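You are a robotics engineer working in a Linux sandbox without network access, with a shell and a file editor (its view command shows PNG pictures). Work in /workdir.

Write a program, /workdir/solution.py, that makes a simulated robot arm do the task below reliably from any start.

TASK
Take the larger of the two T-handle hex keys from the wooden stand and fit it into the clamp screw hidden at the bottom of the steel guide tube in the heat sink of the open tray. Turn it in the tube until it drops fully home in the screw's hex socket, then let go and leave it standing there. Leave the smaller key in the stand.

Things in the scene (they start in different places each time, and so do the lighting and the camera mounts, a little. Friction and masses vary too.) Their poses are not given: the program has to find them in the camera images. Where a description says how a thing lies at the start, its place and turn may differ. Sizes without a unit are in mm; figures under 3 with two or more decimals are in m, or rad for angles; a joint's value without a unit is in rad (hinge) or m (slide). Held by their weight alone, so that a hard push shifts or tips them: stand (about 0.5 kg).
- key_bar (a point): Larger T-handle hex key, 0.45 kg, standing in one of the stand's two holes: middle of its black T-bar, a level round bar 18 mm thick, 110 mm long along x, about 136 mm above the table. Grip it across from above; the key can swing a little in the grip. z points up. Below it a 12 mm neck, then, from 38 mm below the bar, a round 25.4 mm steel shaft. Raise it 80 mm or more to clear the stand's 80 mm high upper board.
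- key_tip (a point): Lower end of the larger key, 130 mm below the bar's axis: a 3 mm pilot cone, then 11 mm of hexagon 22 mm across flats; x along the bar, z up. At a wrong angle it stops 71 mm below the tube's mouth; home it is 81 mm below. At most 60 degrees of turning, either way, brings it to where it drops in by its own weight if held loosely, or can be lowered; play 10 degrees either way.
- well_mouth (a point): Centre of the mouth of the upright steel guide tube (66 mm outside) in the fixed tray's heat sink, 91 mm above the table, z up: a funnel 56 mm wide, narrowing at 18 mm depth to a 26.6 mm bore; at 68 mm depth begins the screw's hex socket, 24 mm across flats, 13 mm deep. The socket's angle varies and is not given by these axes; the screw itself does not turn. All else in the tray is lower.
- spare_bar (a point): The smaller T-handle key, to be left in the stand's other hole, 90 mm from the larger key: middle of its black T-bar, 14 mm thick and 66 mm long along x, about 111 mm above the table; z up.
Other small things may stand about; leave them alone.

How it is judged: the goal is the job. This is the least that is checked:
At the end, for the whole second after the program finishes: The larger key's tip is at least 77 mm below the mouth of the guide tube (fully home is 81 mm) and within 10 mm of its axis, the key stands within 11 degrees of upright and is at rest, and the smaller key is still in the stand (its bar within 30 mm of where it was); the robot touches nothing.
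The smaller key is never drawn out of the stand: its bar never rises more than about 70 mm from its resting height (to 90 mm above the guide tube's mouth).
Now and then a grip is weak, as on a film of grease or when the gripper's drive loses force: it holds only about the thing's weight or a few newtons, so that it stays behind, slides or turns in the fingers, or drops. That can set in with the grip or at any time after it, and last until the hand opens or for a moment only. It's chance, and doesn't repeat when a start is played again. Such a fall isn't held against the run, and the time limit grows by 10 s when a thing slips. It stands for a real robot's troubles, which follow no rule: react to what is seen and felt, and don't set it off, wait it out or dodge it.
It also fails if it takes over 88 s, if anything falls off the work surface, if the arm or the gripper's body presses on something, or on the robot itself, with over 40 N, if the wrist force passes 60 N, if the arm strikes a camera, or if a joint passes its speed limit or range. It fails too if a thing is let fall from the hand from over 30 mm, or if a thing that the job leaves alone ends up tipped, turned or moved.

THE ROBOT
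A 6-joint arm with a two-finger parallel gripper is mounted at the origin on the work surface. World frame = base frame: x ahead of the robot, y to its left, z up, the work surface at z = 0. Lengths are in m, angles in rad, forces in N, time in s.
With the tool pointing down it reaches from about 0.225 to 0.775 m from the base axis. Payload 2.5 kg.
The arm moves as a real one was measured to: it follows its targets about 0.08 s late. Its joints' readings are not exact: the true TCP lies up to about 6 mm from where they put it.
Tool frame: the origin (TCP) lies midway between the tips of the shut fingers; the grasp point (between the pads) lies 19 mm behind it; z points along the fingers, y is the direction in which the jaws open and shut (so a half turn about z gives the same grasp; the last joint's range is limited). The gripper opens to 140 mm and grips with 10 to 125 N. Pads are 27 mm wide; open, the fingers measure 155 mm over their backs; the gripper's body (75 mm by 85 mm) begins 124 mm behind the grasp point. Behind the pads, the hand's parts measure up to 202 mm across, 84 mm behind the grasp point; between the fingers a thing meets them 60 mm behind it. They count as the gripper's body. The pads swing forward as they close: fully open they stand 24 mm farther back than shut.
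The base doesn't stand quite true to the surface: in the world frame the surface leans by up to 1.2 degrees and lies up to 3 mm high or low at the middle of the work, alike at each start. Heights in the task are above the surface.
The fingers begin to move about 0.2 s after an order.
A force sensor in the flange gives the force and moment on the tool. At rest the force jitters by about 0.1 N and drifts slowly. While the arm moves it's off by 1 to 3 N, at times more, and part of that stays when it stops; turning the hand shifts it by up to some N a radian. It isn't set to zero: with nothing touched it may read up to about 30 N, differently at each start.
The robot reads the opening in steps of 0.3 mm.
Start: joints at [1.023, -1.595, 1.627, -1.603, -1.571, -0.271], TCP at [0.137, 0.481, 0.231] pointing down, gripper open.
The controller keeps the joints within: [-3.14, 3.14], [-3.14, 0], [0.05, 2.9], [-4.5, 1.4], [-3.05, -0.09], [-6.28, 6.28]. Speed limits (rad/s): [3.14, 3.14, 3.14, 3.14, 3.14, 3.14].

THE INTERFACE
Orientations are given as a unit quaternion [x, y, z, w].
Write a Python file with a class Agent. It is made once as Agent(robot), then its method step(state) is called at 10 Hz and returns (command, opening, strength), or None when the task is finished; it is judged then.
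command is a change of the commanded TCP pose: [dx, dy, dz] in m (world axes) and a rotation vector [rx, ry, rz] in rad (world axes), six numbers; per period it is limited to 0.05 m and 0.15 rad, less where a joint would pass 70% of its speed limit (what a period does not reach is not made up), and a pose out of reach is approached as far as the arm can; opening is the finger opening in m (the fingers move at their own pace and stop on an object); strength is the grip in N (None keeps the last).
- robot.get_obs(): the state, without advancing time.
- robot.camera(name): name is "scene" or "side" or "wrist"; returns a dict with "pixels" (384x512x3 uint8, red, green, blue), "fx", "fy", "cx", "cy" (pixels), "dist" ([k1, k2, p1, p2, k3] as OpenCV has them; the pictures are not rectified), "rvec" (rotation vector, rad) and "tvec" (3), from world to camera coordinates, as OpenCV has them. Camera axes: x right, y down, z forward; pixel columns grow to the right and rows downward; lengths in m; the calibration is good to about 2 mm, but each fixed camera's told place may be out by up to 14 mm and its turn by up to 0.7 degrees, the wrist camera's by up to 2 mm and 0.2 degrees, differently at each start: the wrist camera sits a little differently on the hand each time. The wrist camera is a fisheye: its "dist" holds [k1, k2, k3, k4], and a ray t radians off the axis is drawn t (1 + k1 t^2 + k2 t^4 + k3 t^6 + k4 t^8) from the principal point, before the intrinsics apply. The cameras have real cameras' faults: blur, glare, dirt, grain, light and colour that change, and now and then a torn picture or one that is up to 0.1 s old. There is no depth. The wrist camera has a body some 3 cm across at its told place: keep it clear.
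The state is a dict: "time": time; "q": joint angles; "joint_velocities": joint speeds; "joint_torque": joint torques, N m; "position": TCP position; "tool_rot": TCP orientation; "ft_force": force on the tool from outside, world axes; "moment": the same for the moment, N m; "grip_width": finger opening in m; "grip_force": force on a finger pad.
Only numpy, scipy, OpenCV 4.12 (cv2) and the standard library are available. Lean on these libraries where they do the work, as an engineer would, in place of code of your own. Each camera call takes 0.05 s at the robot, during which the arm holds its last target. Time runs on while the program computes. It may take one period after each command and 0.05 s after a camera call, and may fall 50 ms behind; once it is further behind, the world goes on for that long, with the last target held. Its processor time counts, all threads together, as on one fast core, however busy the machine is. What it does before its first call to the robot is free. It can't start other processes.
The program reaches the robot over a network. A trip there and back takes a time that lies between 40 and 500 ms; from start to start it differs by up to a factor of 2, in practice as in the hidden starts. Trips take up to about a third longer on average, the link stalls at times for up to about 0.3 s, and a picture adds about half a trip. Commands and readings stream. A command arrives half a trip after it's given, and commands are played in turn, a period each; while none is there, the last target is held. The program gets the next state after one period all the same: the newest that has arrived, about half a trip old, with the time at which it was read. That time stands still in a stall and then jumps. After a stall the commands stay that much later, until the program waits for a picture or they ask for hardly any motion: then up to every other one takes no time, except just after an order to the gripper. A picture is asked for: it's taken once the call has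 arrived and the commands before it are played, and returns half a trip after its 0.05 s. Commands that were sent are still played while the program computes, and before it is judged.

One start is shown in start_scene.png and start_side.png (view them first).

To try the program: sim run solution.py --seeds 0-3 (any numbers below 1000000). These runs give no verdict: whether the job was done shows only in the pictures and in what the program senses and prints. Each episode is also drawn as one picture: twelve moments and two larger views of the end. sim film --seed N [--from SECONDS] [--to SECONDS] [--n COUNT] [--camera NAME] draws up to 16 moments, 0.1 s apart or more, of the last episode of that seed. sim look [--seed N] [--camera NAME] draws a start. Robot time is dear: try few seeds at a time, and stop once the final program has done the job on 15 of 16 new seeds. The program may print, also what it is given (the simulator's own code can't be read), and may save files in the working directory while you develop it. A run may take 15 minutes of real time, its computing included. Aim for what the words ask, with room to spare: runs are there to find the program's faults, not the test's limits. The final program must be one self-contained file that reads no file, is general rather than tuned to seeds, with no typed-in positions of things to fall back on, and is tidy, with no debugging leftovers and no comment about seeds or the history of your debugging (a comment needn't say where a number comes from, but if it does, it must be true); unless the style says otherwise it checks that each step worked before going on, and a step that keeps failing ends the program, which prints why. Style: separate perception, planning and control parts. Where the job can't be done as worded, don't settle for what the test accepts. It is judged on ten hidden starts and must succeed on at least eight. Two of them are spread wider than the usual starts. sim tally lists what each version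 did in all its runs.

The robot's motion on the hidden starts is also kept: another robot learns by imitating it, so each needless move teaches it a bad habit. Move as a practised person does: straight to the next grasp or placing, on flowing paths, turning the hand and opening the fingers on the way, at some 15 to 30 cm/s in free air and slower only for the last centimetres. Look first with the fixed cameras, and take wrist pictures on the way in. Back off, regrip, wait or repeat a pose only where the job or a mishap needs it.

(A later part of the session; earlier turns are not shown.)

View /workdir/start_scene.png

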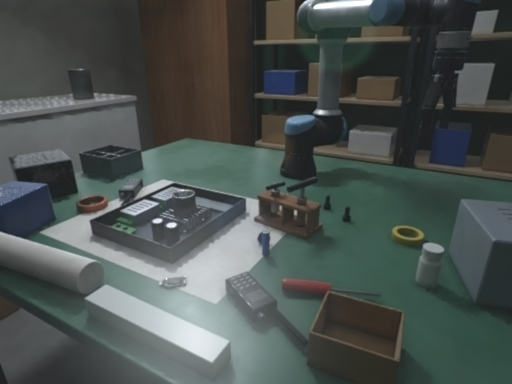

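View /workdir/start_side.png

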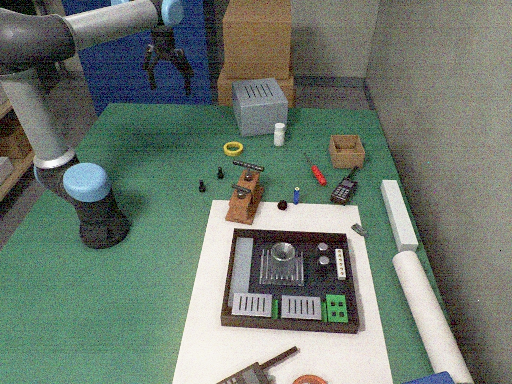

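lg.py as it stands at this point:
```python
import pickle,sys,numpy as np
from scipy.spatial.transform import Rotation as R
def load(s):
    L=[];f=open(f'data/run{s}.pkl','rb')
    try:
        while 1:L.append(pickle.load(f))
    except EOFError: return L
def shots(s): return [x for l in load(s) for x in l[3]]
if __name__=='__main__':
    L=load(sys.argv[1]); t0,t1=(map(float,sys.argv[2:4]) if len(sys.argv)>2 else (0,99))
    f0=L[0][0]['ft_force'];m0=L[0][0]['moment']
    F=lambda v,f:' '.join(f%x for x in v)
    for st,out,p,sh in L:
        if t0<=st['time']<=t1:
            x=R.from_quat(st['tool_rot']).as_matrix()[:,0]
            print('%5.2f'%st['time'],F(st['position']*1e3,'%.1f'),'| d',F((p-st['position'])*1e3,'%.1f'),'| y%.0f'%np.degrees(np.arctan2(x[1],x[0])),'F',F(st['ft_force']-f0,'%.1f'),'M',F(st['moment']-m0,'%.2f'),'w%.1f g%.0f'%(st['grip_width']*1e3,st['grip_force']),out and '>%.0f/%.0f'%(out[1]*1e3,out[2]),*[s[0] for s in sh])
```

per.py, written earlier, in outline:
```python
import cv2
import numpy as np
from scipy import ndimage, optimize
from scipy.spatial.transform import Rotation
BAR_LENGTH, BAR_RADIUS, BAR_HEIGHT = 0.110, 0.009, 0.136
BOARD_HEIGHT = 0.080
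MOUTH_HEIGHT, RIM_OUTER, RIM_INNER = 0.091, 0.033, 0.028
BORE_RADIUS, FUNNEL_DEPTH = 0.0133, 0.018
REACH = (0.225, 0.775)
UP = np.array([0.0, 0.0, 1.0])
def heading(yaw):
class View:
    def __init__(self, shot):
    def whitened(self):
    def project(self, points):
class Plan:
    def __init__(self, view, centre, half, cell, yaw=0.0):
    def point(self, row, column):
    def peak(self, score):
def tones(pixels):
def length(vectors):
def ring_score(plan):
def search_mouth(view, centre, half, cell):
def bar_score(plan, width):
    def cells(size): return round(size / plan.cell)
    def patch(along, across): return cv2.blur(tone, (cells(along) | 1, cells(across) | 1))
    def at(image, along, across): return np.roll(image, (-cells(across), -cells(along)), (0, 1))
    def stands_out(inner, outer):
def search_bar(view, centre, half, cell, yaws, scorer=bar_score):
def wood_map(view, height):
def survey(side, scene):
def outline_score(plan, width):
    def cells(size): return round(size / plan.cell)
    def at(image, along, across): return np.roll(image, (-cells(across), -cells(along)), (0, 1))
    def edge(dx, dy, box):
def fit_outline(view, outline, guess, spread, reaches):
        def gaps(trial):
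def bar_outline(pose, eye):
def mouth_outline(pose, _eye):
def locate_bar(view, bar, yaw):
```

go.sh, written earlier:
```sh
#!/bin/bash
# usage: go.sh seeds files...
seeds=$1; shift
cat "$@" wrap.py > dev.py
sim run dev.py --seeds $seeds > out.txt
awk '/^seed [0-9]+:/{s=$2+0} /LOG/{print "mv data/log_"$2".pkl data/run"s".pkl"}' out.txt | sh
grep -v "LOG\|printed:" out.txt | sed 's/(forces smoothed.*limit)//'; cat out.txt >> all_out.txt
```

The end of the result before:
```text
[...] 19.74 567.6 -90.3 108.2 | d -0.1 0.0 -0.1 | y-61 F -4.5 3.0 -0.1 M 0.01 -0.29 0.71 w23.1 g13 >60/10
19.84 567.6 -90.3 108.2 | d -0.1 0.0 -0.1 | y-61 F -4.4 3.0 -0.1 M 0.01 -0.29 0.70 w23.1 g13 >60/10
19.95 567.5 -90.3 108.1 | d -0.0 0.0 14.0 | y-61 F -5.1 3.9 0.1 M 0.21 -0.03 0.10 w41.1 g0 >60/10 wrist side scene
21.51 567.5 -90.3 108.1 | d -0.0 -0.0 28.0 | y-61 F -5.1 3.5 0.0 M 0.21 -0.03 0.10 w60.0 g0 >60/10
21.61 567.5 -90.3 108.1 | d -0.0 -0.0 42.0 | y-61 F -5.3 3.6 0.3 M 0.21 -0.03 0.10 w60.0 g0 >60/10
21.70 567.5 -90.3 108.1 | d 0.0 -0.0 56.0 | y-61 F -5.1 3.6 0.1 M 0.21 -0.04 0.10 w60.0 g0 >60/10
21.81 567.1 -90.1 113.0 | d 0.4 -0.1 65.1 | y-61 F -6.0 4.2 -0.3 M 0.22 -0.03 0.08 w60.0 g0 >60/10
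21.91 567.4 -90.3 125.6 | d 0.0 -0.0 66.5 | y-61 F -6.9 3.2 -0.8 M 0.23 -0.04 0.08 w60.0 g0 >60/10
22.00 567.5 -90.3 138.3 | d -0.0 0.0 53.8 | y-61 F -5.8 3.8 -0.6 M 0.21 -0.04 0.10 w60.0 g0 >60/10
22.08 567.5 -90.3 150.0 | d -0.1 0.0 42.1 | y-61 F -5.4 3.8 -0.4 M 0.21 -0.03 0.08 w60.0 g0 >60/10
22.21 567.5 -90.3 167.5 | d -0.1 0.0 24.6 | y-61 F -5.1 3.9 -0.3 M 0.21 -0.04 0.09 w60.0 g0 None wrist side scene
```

```bash
cd /workdir; python3 lg.py 2 12.5 21 | awk 'NR%2==0'; echo; python3 lg.py 3 11.5 20 | awk 'NR%2==0'
cat > v3.py <<'E'
from lg import *; import cv2
rows=[]
for s in sys.argv[1:]:
    W=[c['pixels'] for n,st,c in shots(s) if n=='wrist']
    rows.append(np.hstack([w[20:330,60:460] for w in W]))
n=max(r.shape[1] for r in rows)
cv2.imwrite('a.png',(np.vstack([np.pad(r,((0,0),(0,n-r.shape[1]),(0,0))) for r in rows])[...,::-1]*1.4).clip(0,255).astype(np.uint8))
E
python3 v3.py 1 2 3
```

View /workdir/a.png

View /workdir/pics/film_21_2.png

```text
12.68 639.7 -154.4 131.0 | d 0.2 -0.3 -3.7 | y-2 F -1.6 -0.5 -2.9 M 0.62 -0.59 0.06 w16.1 g39 >0/40
12.87 639.7 -154.4 129.0 | d 0.1 -0.3 -3.8 | y-2 F -1.8 0.2 -2.5 M 0.64 -0.57 0.06 w16.1 g39 >0/40
13.07 639.7 -154.4 127.0 | d 0.1 -0.3 -3.8 | y-2 F -0.8 -0.2 -3.2 M 0.66 -0.56 0.07 w16.1 g39 >0/40
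13.28 639.7 -154.4 125.0 | d 0.1 -0.3 -3.7 | y-2 F -1.3 0.7 -2.9 M 0.66 -0.57 0.06 w16.1 g39 >0/40
13.47 639.7 -154.4 123.0 | d 0.1 -0.3 -3.8 | y-2 F -1.4 -0.1 -3.4 M 0.69 -0.56 0.05 w16.1 g39 >0/40
13.68 639.7 -154.4 121.0 | d 0.1 -0.3 -3.8 | y-2 F -0.3 0.4 -3.4 M 0.70 -0.54 0.08 w16.1 g39 >0/40
13.88 639.7 -154.4 119.0 | d 0.1 -0.3 -3.7 | y-2 F -0.8 0.3 -3.8 M 0.72 -0.55 0.08 w16.1 g39 >0/40
14.07 639.7 -154.4 117.0 | d 0.2 -0.3 -3.7 | y-2 F -1.0 0.4 -3.4 M 0.74 -0.54 0.07 w16.1 g39 >0/40
14.27 639.9 -154.4 115.4 | d -0.0 -0.3 -4.1 | y-2 F -1.6 1.6 3.7 M 1.02 -0.29 0.06 w16.1 g40 >0/40
14.47 640.6 -154.5 115.0 | d -0.8 -0.2 -3.8 | y-2 F -4.6 4.1 21.4 M 1.95 0.86 0.05 w16.1 g41 >0/40
14.68 641.1 -154.5 114.7 | d -1.2 -0.3 -3.5 | y-2 F -9.4 7.6 37.4 M 2.94 2.50 0.03 w16.1 g43 >0/40
14.88 641.1 -154.4 114.7 | d -1.3 -0.3 -3.5 | y-2 F -9.4 7.3 36.6 M 2.91 2.49 0.04 w16.1 g43 >23/10
15.07 641.1 -154.5 114.7 | d -1.3 -0.3 -3.5 | y-2 F -9.5 7.3 36.6 M 2.91 2.50 0.04 w16.1 g43 >23/10
15.28 641.1 -154.5 114.7 | d -1.2 -0.2 -3.5 | y-2 F -9.5 7.3 36.6 M 2.91 2.49 0.04 w16.1 g43 >23/10
15.47 639.9 -154.7 111.5 | d -0.0 -0.0 -0.2 | y-2 F -1.7 -0.7 1.4 M 0.23 -0.45 0.07 w23.1 g0 >23/10
15.67 639.9 -154.7 111.2 | d -0.0 -0.0 -0.0 | y-2 F -1.5 -0.3 1.3 M 0.21 -0.43 0.07 w23.1 g0 >23/10 wrist side scene
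17.26 639.9 -154.7 111.2 | d -0.0 -0.0 -0.0 | y-2 F -1.7 -0.5 1.3 M 0.21 -0.43 0.07 w23.1 g0 >23/10
17.47 639.9 -154.7 111.2 | d -0.0 -0.0 0.0 | y-5 F -1.5 -1.1 -1.3 M 0.27 -0.41 0.08 w23.1 g0 >23/10
17.67 639.9 -154.7 111.2 | d -0.0 -0.0 -0.0 | y-11 F -2.5 -0.7 0.0 M 0.26 -0.48 0.09 w23.1 g0 >23/10
17.86 639.9 -154.7 111.2 | d 0.0 -0.0 -0.0 | y-18 F -2.9 -0.3 0.8 M 0.32 -0.45 0.10 w23.1 g0 >23/10
18.06 639.8 -154.6 111.2 | d 0.0 -0.1 0.0 | y-25 F -2.1 -0.2 0.9 M 0.40 -0.46 0.13 w23.1 g0 >23/10
18.26 639.8 -154.2 111.1 | d 0.1 -0.5 0.1 | y-32 F -2.6 3.9 1.6 M 1.38 -0.23 0.20 w23.1 g2 >23/10
18.47 639.8 -154.0 111.2 | d 0.1 -0.7 0.1 | y-39 F -3.5 4.5 1.6 M 1.55 -0.19 0.55 w23.1 g9 >23/10
18.66 639.8 -153.9 111.2 | d 0.1 -0.8 0.1 | y-45 F -3.1 3.6 1.8 M 1.59 -0.20 0.73 w23.1 g13 >23/10
18.85 639.8 -154.0 111.1 | d 0.0 -0.7 0.1 | y-47 F -3.2 4.3 0.9 M 1.45 -0.37 0.68 w23.1 g13 >60/10
18.97 639.8 -154.0 111.2 | d 0.0 -0.7 0.1 | y-47 F -3.2 4.7 0.9 M 1.45 -0.37 0.69 w23.1 g13 >60/10
19.27 639.8 -154.0 111.1 | d 0.0 -0.7 0.1 | y-47 F -3.4 4.5 1.0 M 1.45 -0.37 0.69 w23.1 g13 >60/10
19.46 639.8 -154.0 111.2 | d 0.0 -0.8 14.1 | y-47 F -3.2 4.5 0.9 M 1.45 -0.37 0.68 w23.1 g13 >60/10 wrist side scene

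11.63 584.4 -216.1 151.9 | d 0.1 -0.1 -10.8 | y20 F 0.6 -1.8 -5.0 M -0.20 -0.31 0.04 w16.1 g39 >0/40
11.83 584.4 -216.0 145.9 | d 0.1 -0.1 -10.8 | y20 F 0.6 -1.8 -6.0 M -0.20 -0.32 0.04 w16.1 g39 >0/40
12.03 584.3 -216.1 139.9 | d 0.2 -0.1 -8.8 | y20 F 0.7 -1.6 -5.7 M -0.20 -0.31 0.04 w16.1 g39 >0/40
12.23 584.4 -216.0 133.9 | d 0.1 -0.1 -4.8 | y20 F 0.8 -2.4 -5.2 M -0.22 -0.30 0.04 w16.1 g39 >0/40
12.43 584.3 -216.0 130.4 | d 0.2 -0.1 -3.3 | y20 F 0.8 -2.4 -5.2 M -0.20 -0.31 0.03 w16.1 g39 >0/40
12.63 584.3 -216.0 128.4 | d 0.2 -0.1 -3.3 | y20 F 1.1 -1.5 -5.9 M -0.20 -0.29 0.04 w16.1 g39 >0/40
12.83 584.3 -216.0 126.4 | d 0.2 -0.1 -3.3 | y20 F 0.2 -1.8 -5.2 M -0.20 -0.28 0.04 w16.1 g39 >0/40
12.99 584.3 -216.1 124.8 | d 0.2 -0.1 -3.7 | y20 F 0.6 -1.4 -6.0 M -0.25 -0.24 0.04 w16.1 g39 >0/40
13.23 584.3 -216.1 122.4 | d 0.2 -0.1 -3.3 | y20 F 0.5 -2.2 -5.6 M -0.27 -0.27 0.03 w16.1 g39 >0/40
13.43 584.3 -216.1 120.4 | d 0.2 -0.1 -3.3 | y20 F 1.2 -2.0 -5.6 M -0.28 -0.28 0.03 w16.1 g39 >0/40
13.63 584.3 -216.1 118.4 | d 0.2 -0.1 -3.3 | y20 F 1.2 -1.4 -5.8 M -0.28 -0.27 0.04 w16.1 g39 >0/40
13.83 584.3 -216.1 116.4 | d 0.2 -0.1 -3.3 | y20 F 1.1 -1.7 -4.9 M -0.29 -0.28 0.03 w16.1 g39 >0/40
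14.03 585.0 -216.3 115.5 | d -0.5 0.2 -3.4 | y20 F -0.7 -0.1 10.6 M 0.21 0.16 0.04 w16.1 g40 >0/40
14.22 585.7 -216.8 115.2 | d -1.2 0.6 -3.1 | y20 F -1.3 0.6 26.7 M 0.62 0.72 0.03 w16.1 g42 >0/40
14.43 586.0 -216.9 115.1 | d -1.5 0.8 -3.0 | y20 F -1.6 1.1 29.6 M 0.73 0.90 0.03 w16.1 g42 >0/40
14.63 586.0 -216.9 115.1 | d -1.5 0.8 -3.0 | y20 F -1.9 0.9 29.5 M 0.72 0.90 0.03 w16.1 g42 >23/10
14.82 586.0 -216.9 115.2 | d -1.5 0.8 -3.1 | y20 F -1.9 1.2 29.5 M 0.71 0.90 0.04 w16.1 g42 >23/10
15.03 584.6 -216.2 112.6 | d -0.1 0.0 -0.5 | y20 F -0.5 -2.1 -1.8 M -0.05 -0.00 0.03 w23.1 g0 >23/10
15.23 584.5 -216.1 112.1 | d -0.0 -0.0 -0.0 | y20 F -0.1 -2.2 -0.9 M -0.06 -0.02 0.03 w23.1 g0 >23/10
16.43 584.5 -216.2 112.1 | d -0.0 0.0 0.0 | y20 F -0.0 -2.2 -0.8 M -0.06 -0.02 0.03 w23.1 g0 >23/10
16.62 584.5 -216.1 112.1 | d -0.0 0.0 0.0 | y18 F 0.0 -1.2 0.0 M -0.05 -0.02 0.04 w23.1 g0 >23/10
16.82 584.5 -216.2 112.1 | d -0.0 0.0 -0.0 | y11 F 0.5 -1.5 -1.5 M -0.06 -0.02 0.04 w23.1 g0 >23/10
17.02 584.5 -216.1 112.1 | d -0.0 -0.0 0.0 | y5 F 0.7 -1.9 -0.1 M -0.00 -0.02 0.05 w23.1 g0 >23/10
17.23 584.5 -216.1 112.1 | d -0.0 -0.0 -0.0 | y-2 F 1.2 -1.7 -0.6 M -0.02 -0.04 0.07 w23.1 g0 >23/10
17.43 584.5 -216.2 112.1 | d -0.0 0.0 -0.0 | y-9 F -0.9 -2.4 -0.7 M -0.07 0.03 0.07 w23.1 g0 >23/10
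17.62 584.5 -216.1 112.1 | d -0.0 0.0 -0.0 | y-16 F -0.7 -2.3 -0.3 M -0.07 0.02 0.36 w23.1 g6 >23/10
17.82 584.5 -216.1 112.1 | d -0.0 -0.0 -0.0 | y-23 F -0.4 -0.8 -0.9 M -0.08 0.01 0.66 w23.1 g12 >23/10
18.02 584.5 -216.1 112.1 | d -0.0 -0.0 -0.0 | y-25 F -0.1 -2.3 0.1 M -0.09 0.01 0.65 w23.1 g12 >23/10
18.23 584.5 -216.1 112.1 | d -0.1 -0.0 -0.0 | y-25 F 0.1 -2.3 0.2 M -0.09 0.00 0.65 w23.1 g12 >60/10
18.43 584.6 -216.1 112.2 | d -0.1 -0.0 -0.0 | y-25 F -0.1 -2.5 0.2 M -0.10 0.00 0.66 w23.1 g12 >60/10
18.62 584.5 -216.1 112.1 | d -0.0 -0.0 0.0 | y-25 F 0.1 -2.0 -0.2 M -0.06 -0.01 0.07 w47.5 g0 >60/10
19.82 584.5 -216.1 112.1 | d -0.0 -0.0 28.0 | y-25 F -0.0 -1.9 -0.3 M -0.07 -0.02 0.08 w60.0 g0 >60/10
```

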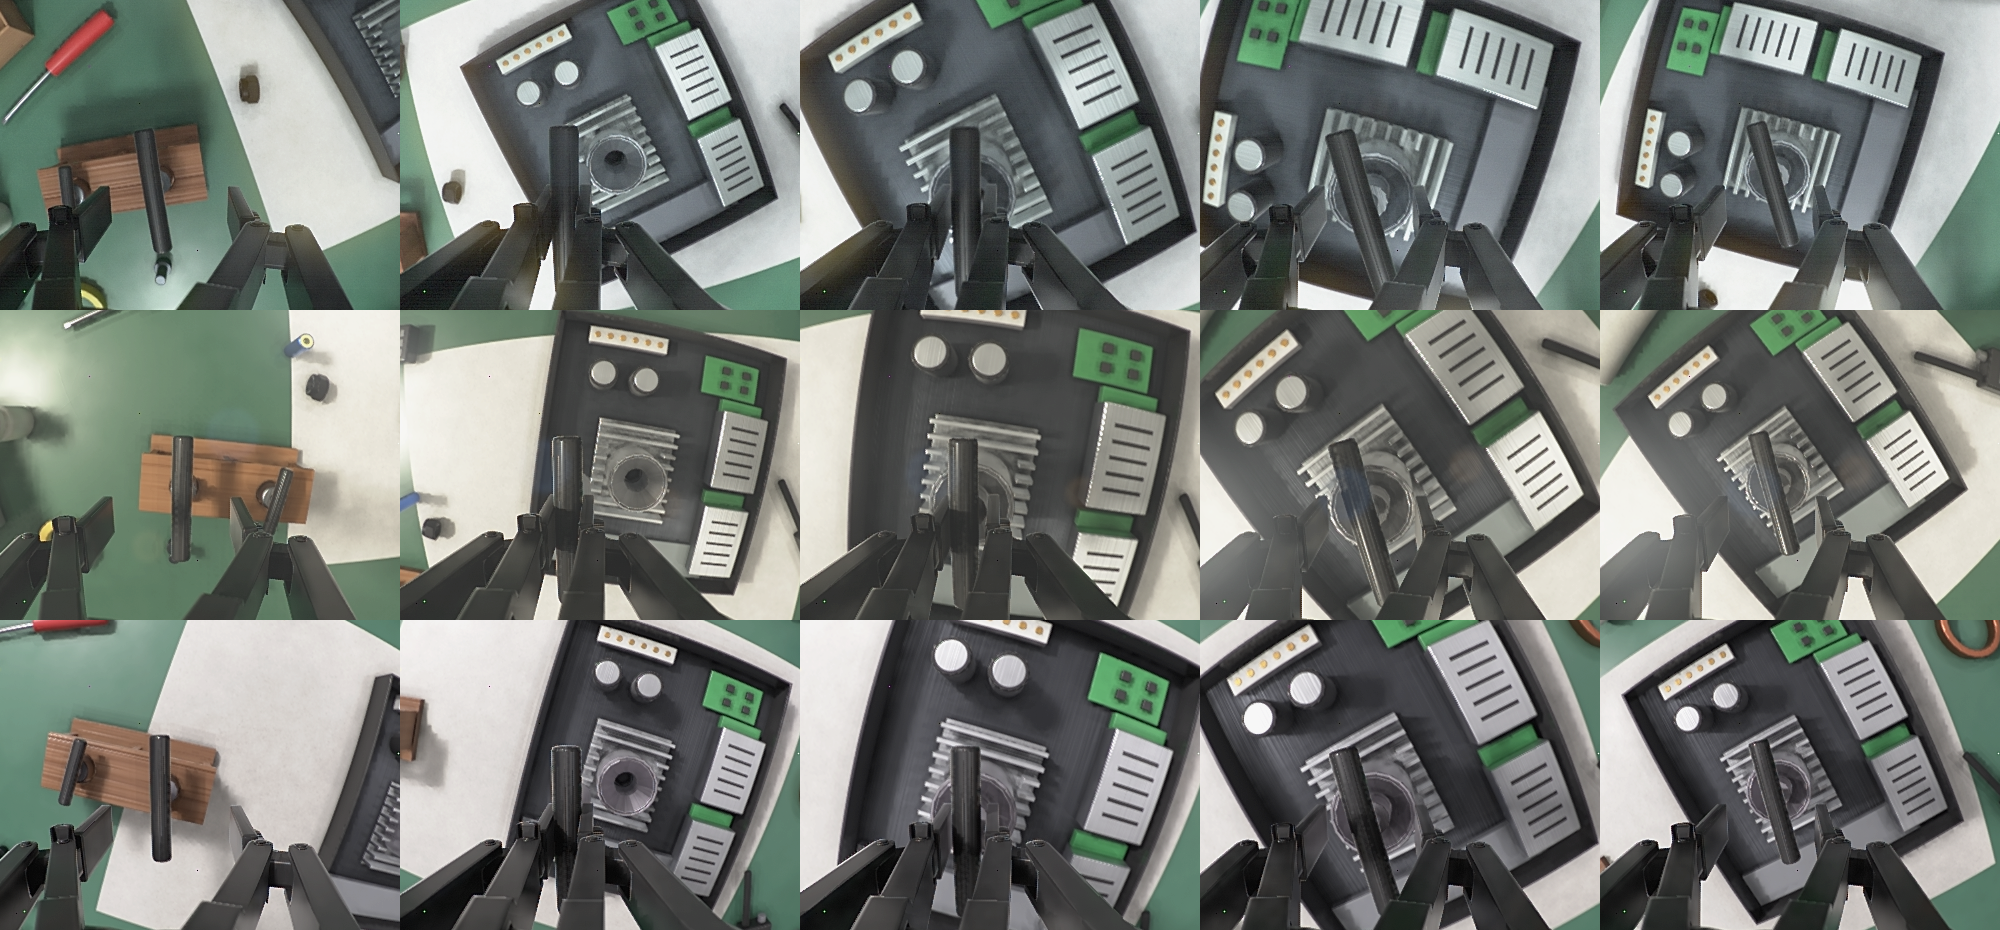

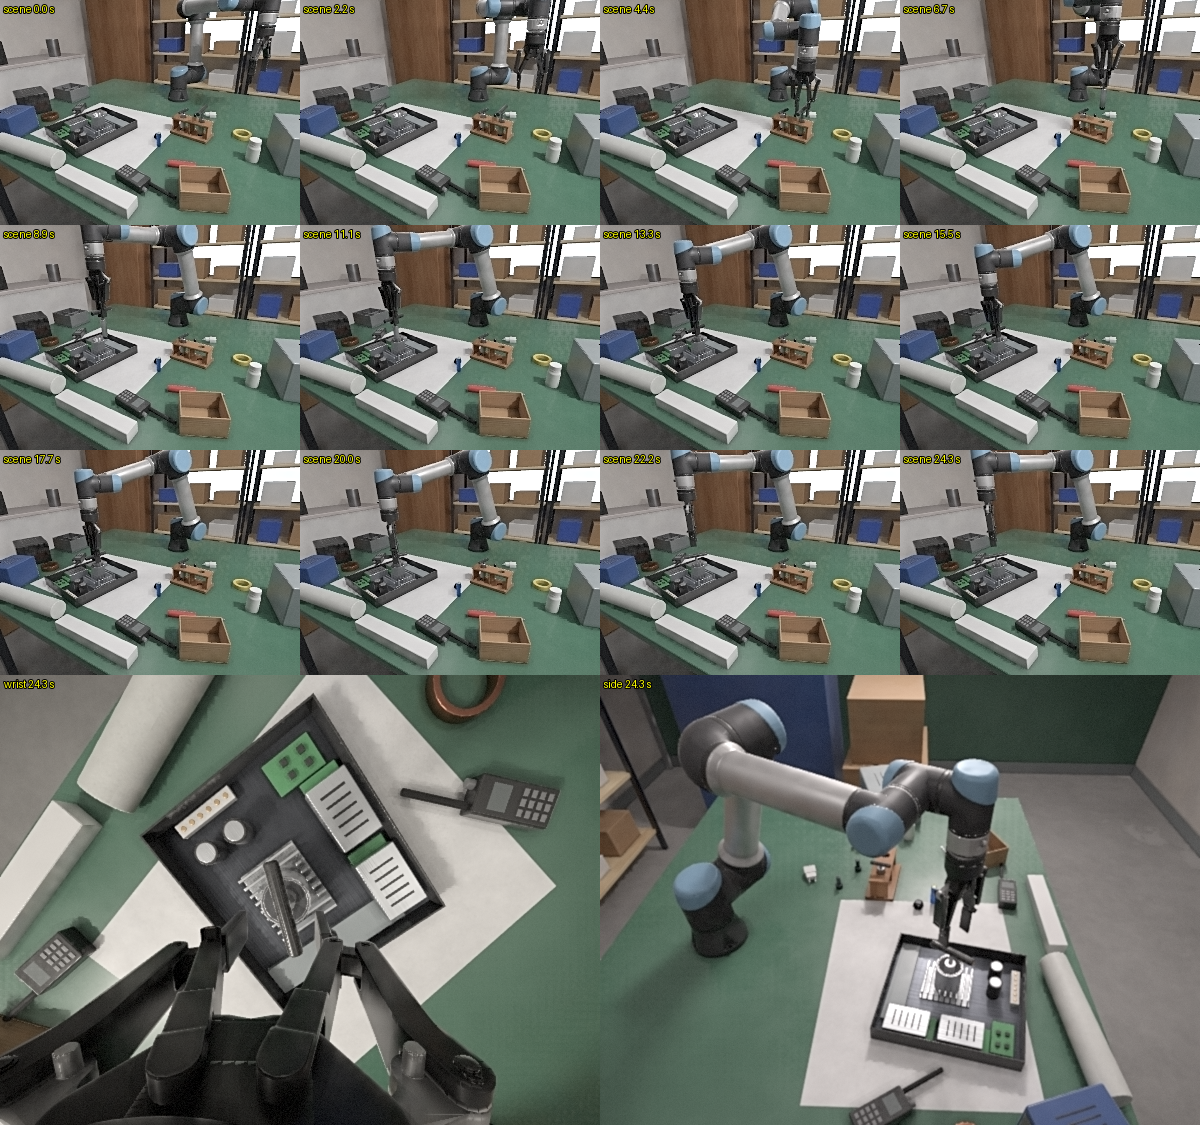

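```bash
cd /workdir; cat > v4.py <<'E'
from lg import *; from per import *
np.set_printoptions(precision=4,suppress=True)
A=[];B=[]
for s in sys.argv[1:]:
    W=[(st,c) for n,st,c in shots(s) if n=='wrist']
    for st,c in (W[0],W[-1]):
        x=R.from_quat(st['tool_rot']).as_matrix()[:,0]; v=View(c)
        for z in (0.14,0.15):
            sc,bar,yaw=search_bar(v,np.r_[st['position'][:2],z],0.04,0.0018,np.arctan2(x[1],x[0])+np.radians(np.arange(-30,31,3)),outline_score)
            p,f=fit_outline(v,bar_outline,[*bar,yaw],np.array([.02,.02,.02,.2]),(5,2)); print(s,round(sc,2),p,f)
    A.append(Plan(v,p[:3],0.075,0.0004,p[3]).pixels)
    v=View([c for n,st,c in shots(s) if n=='scene'][-1]); u,w=v.project(p[:3]).astype(int); B.append(cv2.resize(v.pixels[w-25:w+45,u-35:u+35],A[0].shape[:2],interpolation=cv2.INTER_CUBIC))
cv2.imwrite('a.png',(np.vstack([np.hstack(A),np.hstack(B)])[...,::-1]*1.6).clip(0,255).astype(np.uint8))
E
python3 v4.py 1 2 3
```

View /workdir/a.png

```text
1 0.81 [ 0.5185  0.2673  0.1645 -0.2191] 0.8863636363636364
1 0.79 [ 0.5185  0.2673  0.1645 -0.2201] 0.8863636363636364
1 0.82 [ 0.5691 -0.0882  0.1361 -0.7969] 1.0
1 0.79 [ 0.5674 -0.0918  0.1648 -0.7978] 0.7727272727272727
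2 0.74 [ 0.4597  0.3067  0.1396 -0.033 ] 0.9318181818181818
2 0.7 [ 0.4599  0.3066  0.1407 -0.0353] 0.9318181818181818
2 0.65 [ 0.6402 -0.1541  0.1433 -0.5584] 1.0
2 0.65 [ 0.6402 -0.1541  0.1432 -0.5574] 1.0
3 0.89 [0.5514 0.1259 0.1389 0.3457] 1.0
3 0.82 [0.5514 0.1258 0.1389 0.3461] 1.0
3 0.83 [ 0.5858 -0.2167  0.1455 -0.1791] 1.0
3 0.75 [ 0.5858 -0.2168  0.1456 -0.1797] 1.0
```

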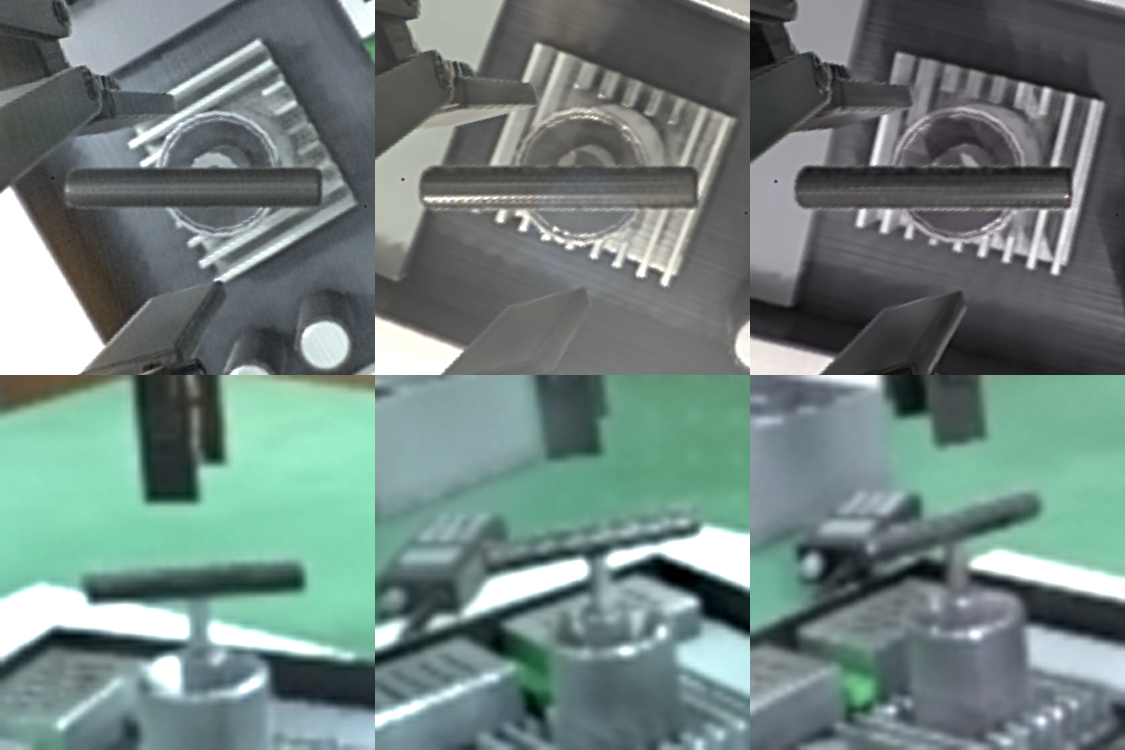

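```bash
cd /workdir; cat > v5.py <<'E'
from lg import *; from per import *
rows=[]
for s in sys.argv[1:]:
    B=[]
    for nm in('scene','side'):
      for n,st,c in [x for x in shots(s) if x[0]==nm][1:]:
        v=View(c); u,w=v.project(np.r_[st['position'][:2].round(2),0.14]).astype(int); B.append(cv2.resize(v.pixels[w-25:w+39,u-32:u+32],(320,320),interpolation=cv2.INTER_CUBIC))
    rows.append(np.hstack(B))
cv2.imwrite('a.png',(np.vstack(rows)[...,::-1]*1.6).clip(0,255).astype(np.uint8))
E
python3 v5.py 1 2 3
```

View /workdir/a.png

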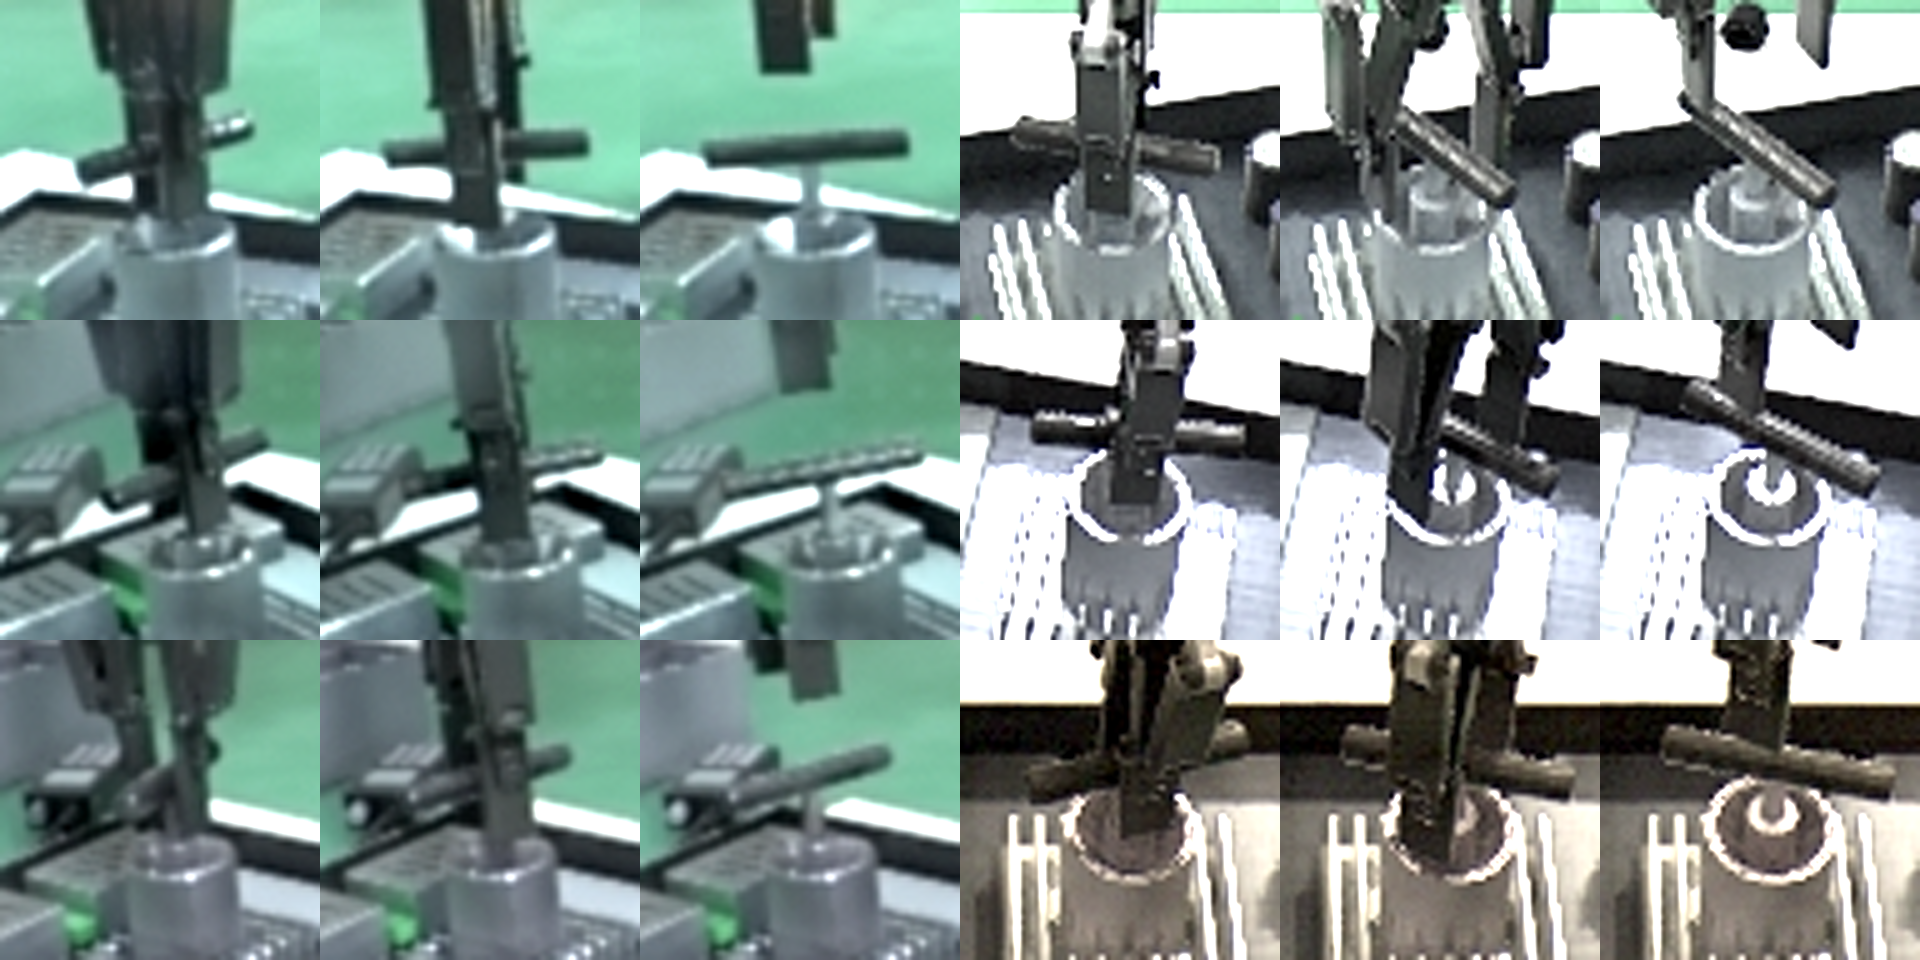

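```bash
cd /workdir; cat > ctl.py <<'E'


KEY_LENGTH=0.130; GRIP_DEPTH=0.026; PERIOD=0.1
STOP_DEPTH, HOME_DEPTH = 0.071, 0.081
FAST, BRISK, SLOW = 0.27, 0.16, 0.06
TURN_RATE = 1.2
FIRM, LIGHT = 60, 14
LOOSE = 0.022

class Failure(Exception):
    pass

def upright(yaw): return Rotation.from_euler("xz", [np.pi, yaw])

def nearest_yaw(yaw, wanted):
    return wanted + (yaw - wanted + np.pi / 2) % np.pi - np.pi / 2

def glide(position, rotation, legs, blend=5):
    knots = np.array([np.r_[position, 0, 0, 0]] + [np.r_[p, (r * rotation.inv()).as_rotvec()] for p, r, _ in legs])
    change = np.diff(knots, axis=0)
    spans = np.maximum(length(change[:, :3]) / [leg[2] for leg in legs], length(change[:, 3:]) / TURN_RATE)
    times = np.r_[0, np.cumsum(spans + 1e-6)]
    ticks = np.linspace(0, times[-1], int(np.ceil(times[-1] / PERIOD)) + 1)
    window = np.hanning(blend + 4)[2:-2]
    steps = [np.convolve(np.diff(np.interp(ticks, times, k)), window / window.sum()) for k in knots.T]
    return [(position + s[:3], Rotation.from_rotvec(s[3:]) * rotation) for s in np.cumsum(steps, 1).T]

class Arm:
    def __init__(self, robot):
        self.robot=robot; self.state=robot.get_obs()
        self.position=self.state["position"].copy(); self.rotation=Rotation.from_quat(self.state["tool_rot"])
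        self.opening=0.14; self.strength=FIRM
    @property
    def yaw(self):
        x = Rotation.from_quat(self.state["tool_rot"]).apply([1,0,0]); return np.arctan2(x[1],x[0])
    def send(self, position, rotation):
        command=np.r_[position-self.position,(rotation*self.rotation.inv()).as_rotvec()]
        self.position,self.rotation=position,rotation
        return command, self.opening, self.strength
    def move(self,*legs,blend=5,until=lambda:False):
        for pose in glide(self.position,self.rotation,legs,blend):
            if until(): return False
            yield self.send(*pose)
        return True
    def hold(self,seconds,until=lambda:False):
        for _ in range(round(seconds/PERIOD)):
            if until(): return True
            yield self.send(self.position,self.rotation)
        return until()
    def look(self,name):
        v=View(self.robot.camera(name)); self.state=self.robot.get_obs(); return v

class Agent:
    def __init__(s,robot): s.arm=Arm(robot); s.job=s.run()
    def step(s,state):
        s.arm.state=state; return next(s.job,None)
    def run(s):
        a=s.arm
        bar,yaw,mouth=survey(a.look('side').whitened(),a.look('scene').whitened())
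        yaw=nearest_yaw(yaw,0)
        empty=lambda: a.state['grip_width']<0.012
        for attempt in range(3):
            a.opening=0.08
            yield from a.move((bar+0.055*UP,upright(yaw),FAST)); yield from a.hold(0.2)
            pose,fit,sc=locate_bar(a.look('wrist'),bar,yaw); print(pose.round(4),round(fit,2),round(sc,2))
            if sc<0.55: return
            bar,yaw=pose[:3],pose[3]; rot=upright(yaw)
            a.opening=0.04
            grasp=bar-GRIP_DEPTH*UP
            yield from a.move((bar+0.015*UP,rot,BRISK),(grasp,rot,0.12),blend=3)
            a.opening=0
            yield from a.hold(1.5,lambda:a.state['grip_width']<0.019 and a.state['grip_force']>1)
            view=mouth+0.135*UP+0.05*heading(yaw+np.pi/2)
            ok=yield from a.move((grasp+0.135*UP,rot,BRISK),(view,rot,FAST),until=empty)
            if ok: break
            print('LOST',a.state['time'],a.state['position']-grasp)
        yield from a.hold(0.2)
        mouth,fit,sc=locate_mouth(a.look('wrist'),mouth); print(mouth.round(4),round(fit,2),round(sc,2))
        if empty(): print('LOST at view'); return
        f0=a.state['ft_force'].copy()
        entry=np.r_[mouth[:2],grasp[2]-BAR_HEIGHT+MOUTH_HEIGHT+KEY_LENGTH]
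        for p,r in glide(a.position,a.rotation,[(entry+0.018*UP,rot,BRISK),(entry-(STOP_DEPTH-0.003)*UP,rot,SLOW)],3):
            if length(a.state['ft_force']-f0)>10: print('BLOCK',a.state['time']); break
            if p[2]<entry[2]-0.02: a.strength=LIGHT
            yield a.send(p,r)
        a.opening=LOOSE
        yield from a.hold(1.5,lambda:a.state['grip_width']>LOOSE-0.001)
        H=[]; cmd=yaw; lock=None; z=a.position[2]-0.005
        for i in range(80):
            H.append((a.yaw,a.state['moment'][2]))
            if H[-1][1]-min(m for y,m in H if y-a.yaw<0.25)>0.17: lock=a.yaw; break
            cmd=min(cmd,max(cmd-0.045,a.yaw-0.2))
            if cmd<yaw-1.7: break
            yield a.send(np.r_[a.position[:2],max(z,a.position[2]-0.001)],upright(cmd))
        print('lock',lock and np.degrees(yaw-lock))
        if lock is not None: yield from a.move((a.position,upright(lock+np.radians(30)),SLOW),blend=3)
        a.opening=0.06
        yield from a.hold(0.3)
        yield from a.move((a.position+0.08*UP,a.rotation,BRISK),blend=3); yield from a.hold(0.2)
        v=a.look('wrist')
        sc,b,y=search_bar(v,np.r_[mouth[:2],bar[2]+0.009],0.02,0.0018,a.yaw+np.radians(np.arange(-24,25,3)),outline_score)
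        p,f=fit_outline(v,bar_outline,[*b,y],np.array([.02,.02,.005,.2]),(4,2)); print('final',round(sc,2),round(f,2),((p[:3]-np.r_[mouth[:2],bar[2]])*1e3).round(1))
        a.look('scene')
E
./go.sh 12-23 per.py ctl.py | grep -v drawn
```

```text
seed 12: ran (8.88 s, 0.14 s of it while the program computed)
  peaks : {'wrist_N': 38.14, 'joint_speed': 0.26}
    [ 0.6372  0.1295  0.1371 -1.4039] 0.82 0.57
    LOST 5.95 [ 1.08303849e-03 -5.44641081e-06  2.50839709e-03]
    [ 0.5719  0.1643  0.1323 -1.308 ] 0.5 0.3
seed 13: ran (18.12 s, 0.08 s of it while the program computed)
  peaks : {'wrist_N': 6.16, 'joint_speed': 0.36}
    [0.5074 0.3805 0.1381 0.2249] 1.0 0.8
    [ 0.5093 -0.0591  0.0911] 0.54 0.53
    lock 43.48625500402399
    final 0.78 1.0 [ 0.1 -0.4  6.2]
seed 14: ran (16.08 s, 0.1 s of it while the program computed)
  peaks : {'wrist_N': 4.43, 'joint_speed': 0.36}
    [ 0.4377  0.2724  0.138  -0.3838] 1.0 0.78
    [ 0.5117 -0.2189  0.091 ] 0.58 0.48
    lock 11.581268728570574
    final 0.65 0.93 [ 6.2 -2.9 23.2]
seed 15: ran (15.51 s, 0.08 s of it while the program computed)
  peaks : {'wrist_N': 6.6, 'joint_speed': 0.34}
    [0.4119 0.1801 0.1399 0.1537] 1.0 0.88
    [ 0.4802 -0.1233  0.0912] 0.56 0.68
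    lock 25.979107982517117
    final 0.75 0.95 [ 5.3  1.4 22.4]
seed 16: ran (15.93 s, 0.12 s of it while the program computed)
  peaks : {'wrist_N': 11.11, 'joint_speed': 0.34}
    [0.552  0.3979 0.1385 0.7193] 1.0 0.82
    [ 0.4673 -0.0817  0.0912] 0.65 0.65
    lock 21.01885065847916
    final 0.74 0.89 [ 0.7  1.6 14.6]
seed 17: ran (17.13 s, 0.14 s of it while the program computed)
  peaks : {'wrist_N': 10.29, 'joint_speed': 0.35}
    [ 0.5602  0.2058  0.1416 -0.1126] 1.0 0.72
    [ 0.5446 -0.1211  0.0913] 0.6 0.5
    lock 48.355907037636285
    final 0.78 0.93 [ 4.7 -5.  16.1]
seed 18: ran (15.67 s, 0.08 s of it while the program computed)
  peaks : {'wrist_N': 5.61, 'joint_speed': 0.34}
    [0.4746 0.2104 0.1385 0.2796] 1.0 0.79
    [ 0.4716 -0.1766  0.0911] 0.6 0.56
    lock 18.24542881133199
    final 0.79 0.98 [ 0.3 -0.1  4.4]
seed 19: ran (16.68 s, 0.12 s of it while the program computed)
  peaks : {'wrist_N': 5.87, 'joint_speed': 0.36}
    [0.5329 0.2223 0.1387 0.256 ] 1.0 0.71
    [ 0.6526 -0.0919  0.0912] 0.64 0.62
    lock 19.78052730526495
    final 0.67 1.0 [-1.4  1.4  4.1]
seed 20: ran (16.49 s, 0.13 s of it while the program computed)
  peaks : {'wrist_N': 4.55, 'joint_speed': 0.34}
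    [0.553  0.3371 0.1381 0.2856] 0.95 0.84
    [ 0.4694 -0.0673  0.0912] 0.69 0.66
    lock 42.300705766118924
    final 0.77 1.0 [ 4.4  0.6 15.2]
seed 21: ran (15.72 s, 0.11 s of it while the program computed)
  peaks : {'wrist_N': 4.82, 'joint_speed': 0.34}
    [ 0.5546  0.2746  0.1382 -0.0741] 1.0 0.88
    [ 0.5184 -0.0745  0.0911] 0.54 0.58
    lock 23.62004777196739
    final 0.69 1.0 [ 4.   0.1 19.2]
seed 22: ran (18.83 s, 0.15 s of it while the program computed)
  peaks : {'wrist_N': 5.65, 'joint_speed': 0.36}
    [ 0.4125  0.1163  0.1377 -0.5273] 1.0 0.91
    [ 0.5671 -0.116   0.091 ] 0.54 0.44
    lock 58.78997066026469
    final 0.65 0.95 [-1.5  0.2 13.3]
seed 23: ran (15.19 s, 0.11 s of it while the program computed)
  peaks : {'wrist_N': 19.88, 'joint_speed': 0.34}
    [ 0.4575  0.2079  0.1407 -0.2354] 1.0 0.89
    [ 0.647  -0.1144  0.0911] 0.61 0.56
    lock 7.937270284918964
    final 0.78 0.98 [ 4.7 -2.  14.5]
12 run
```

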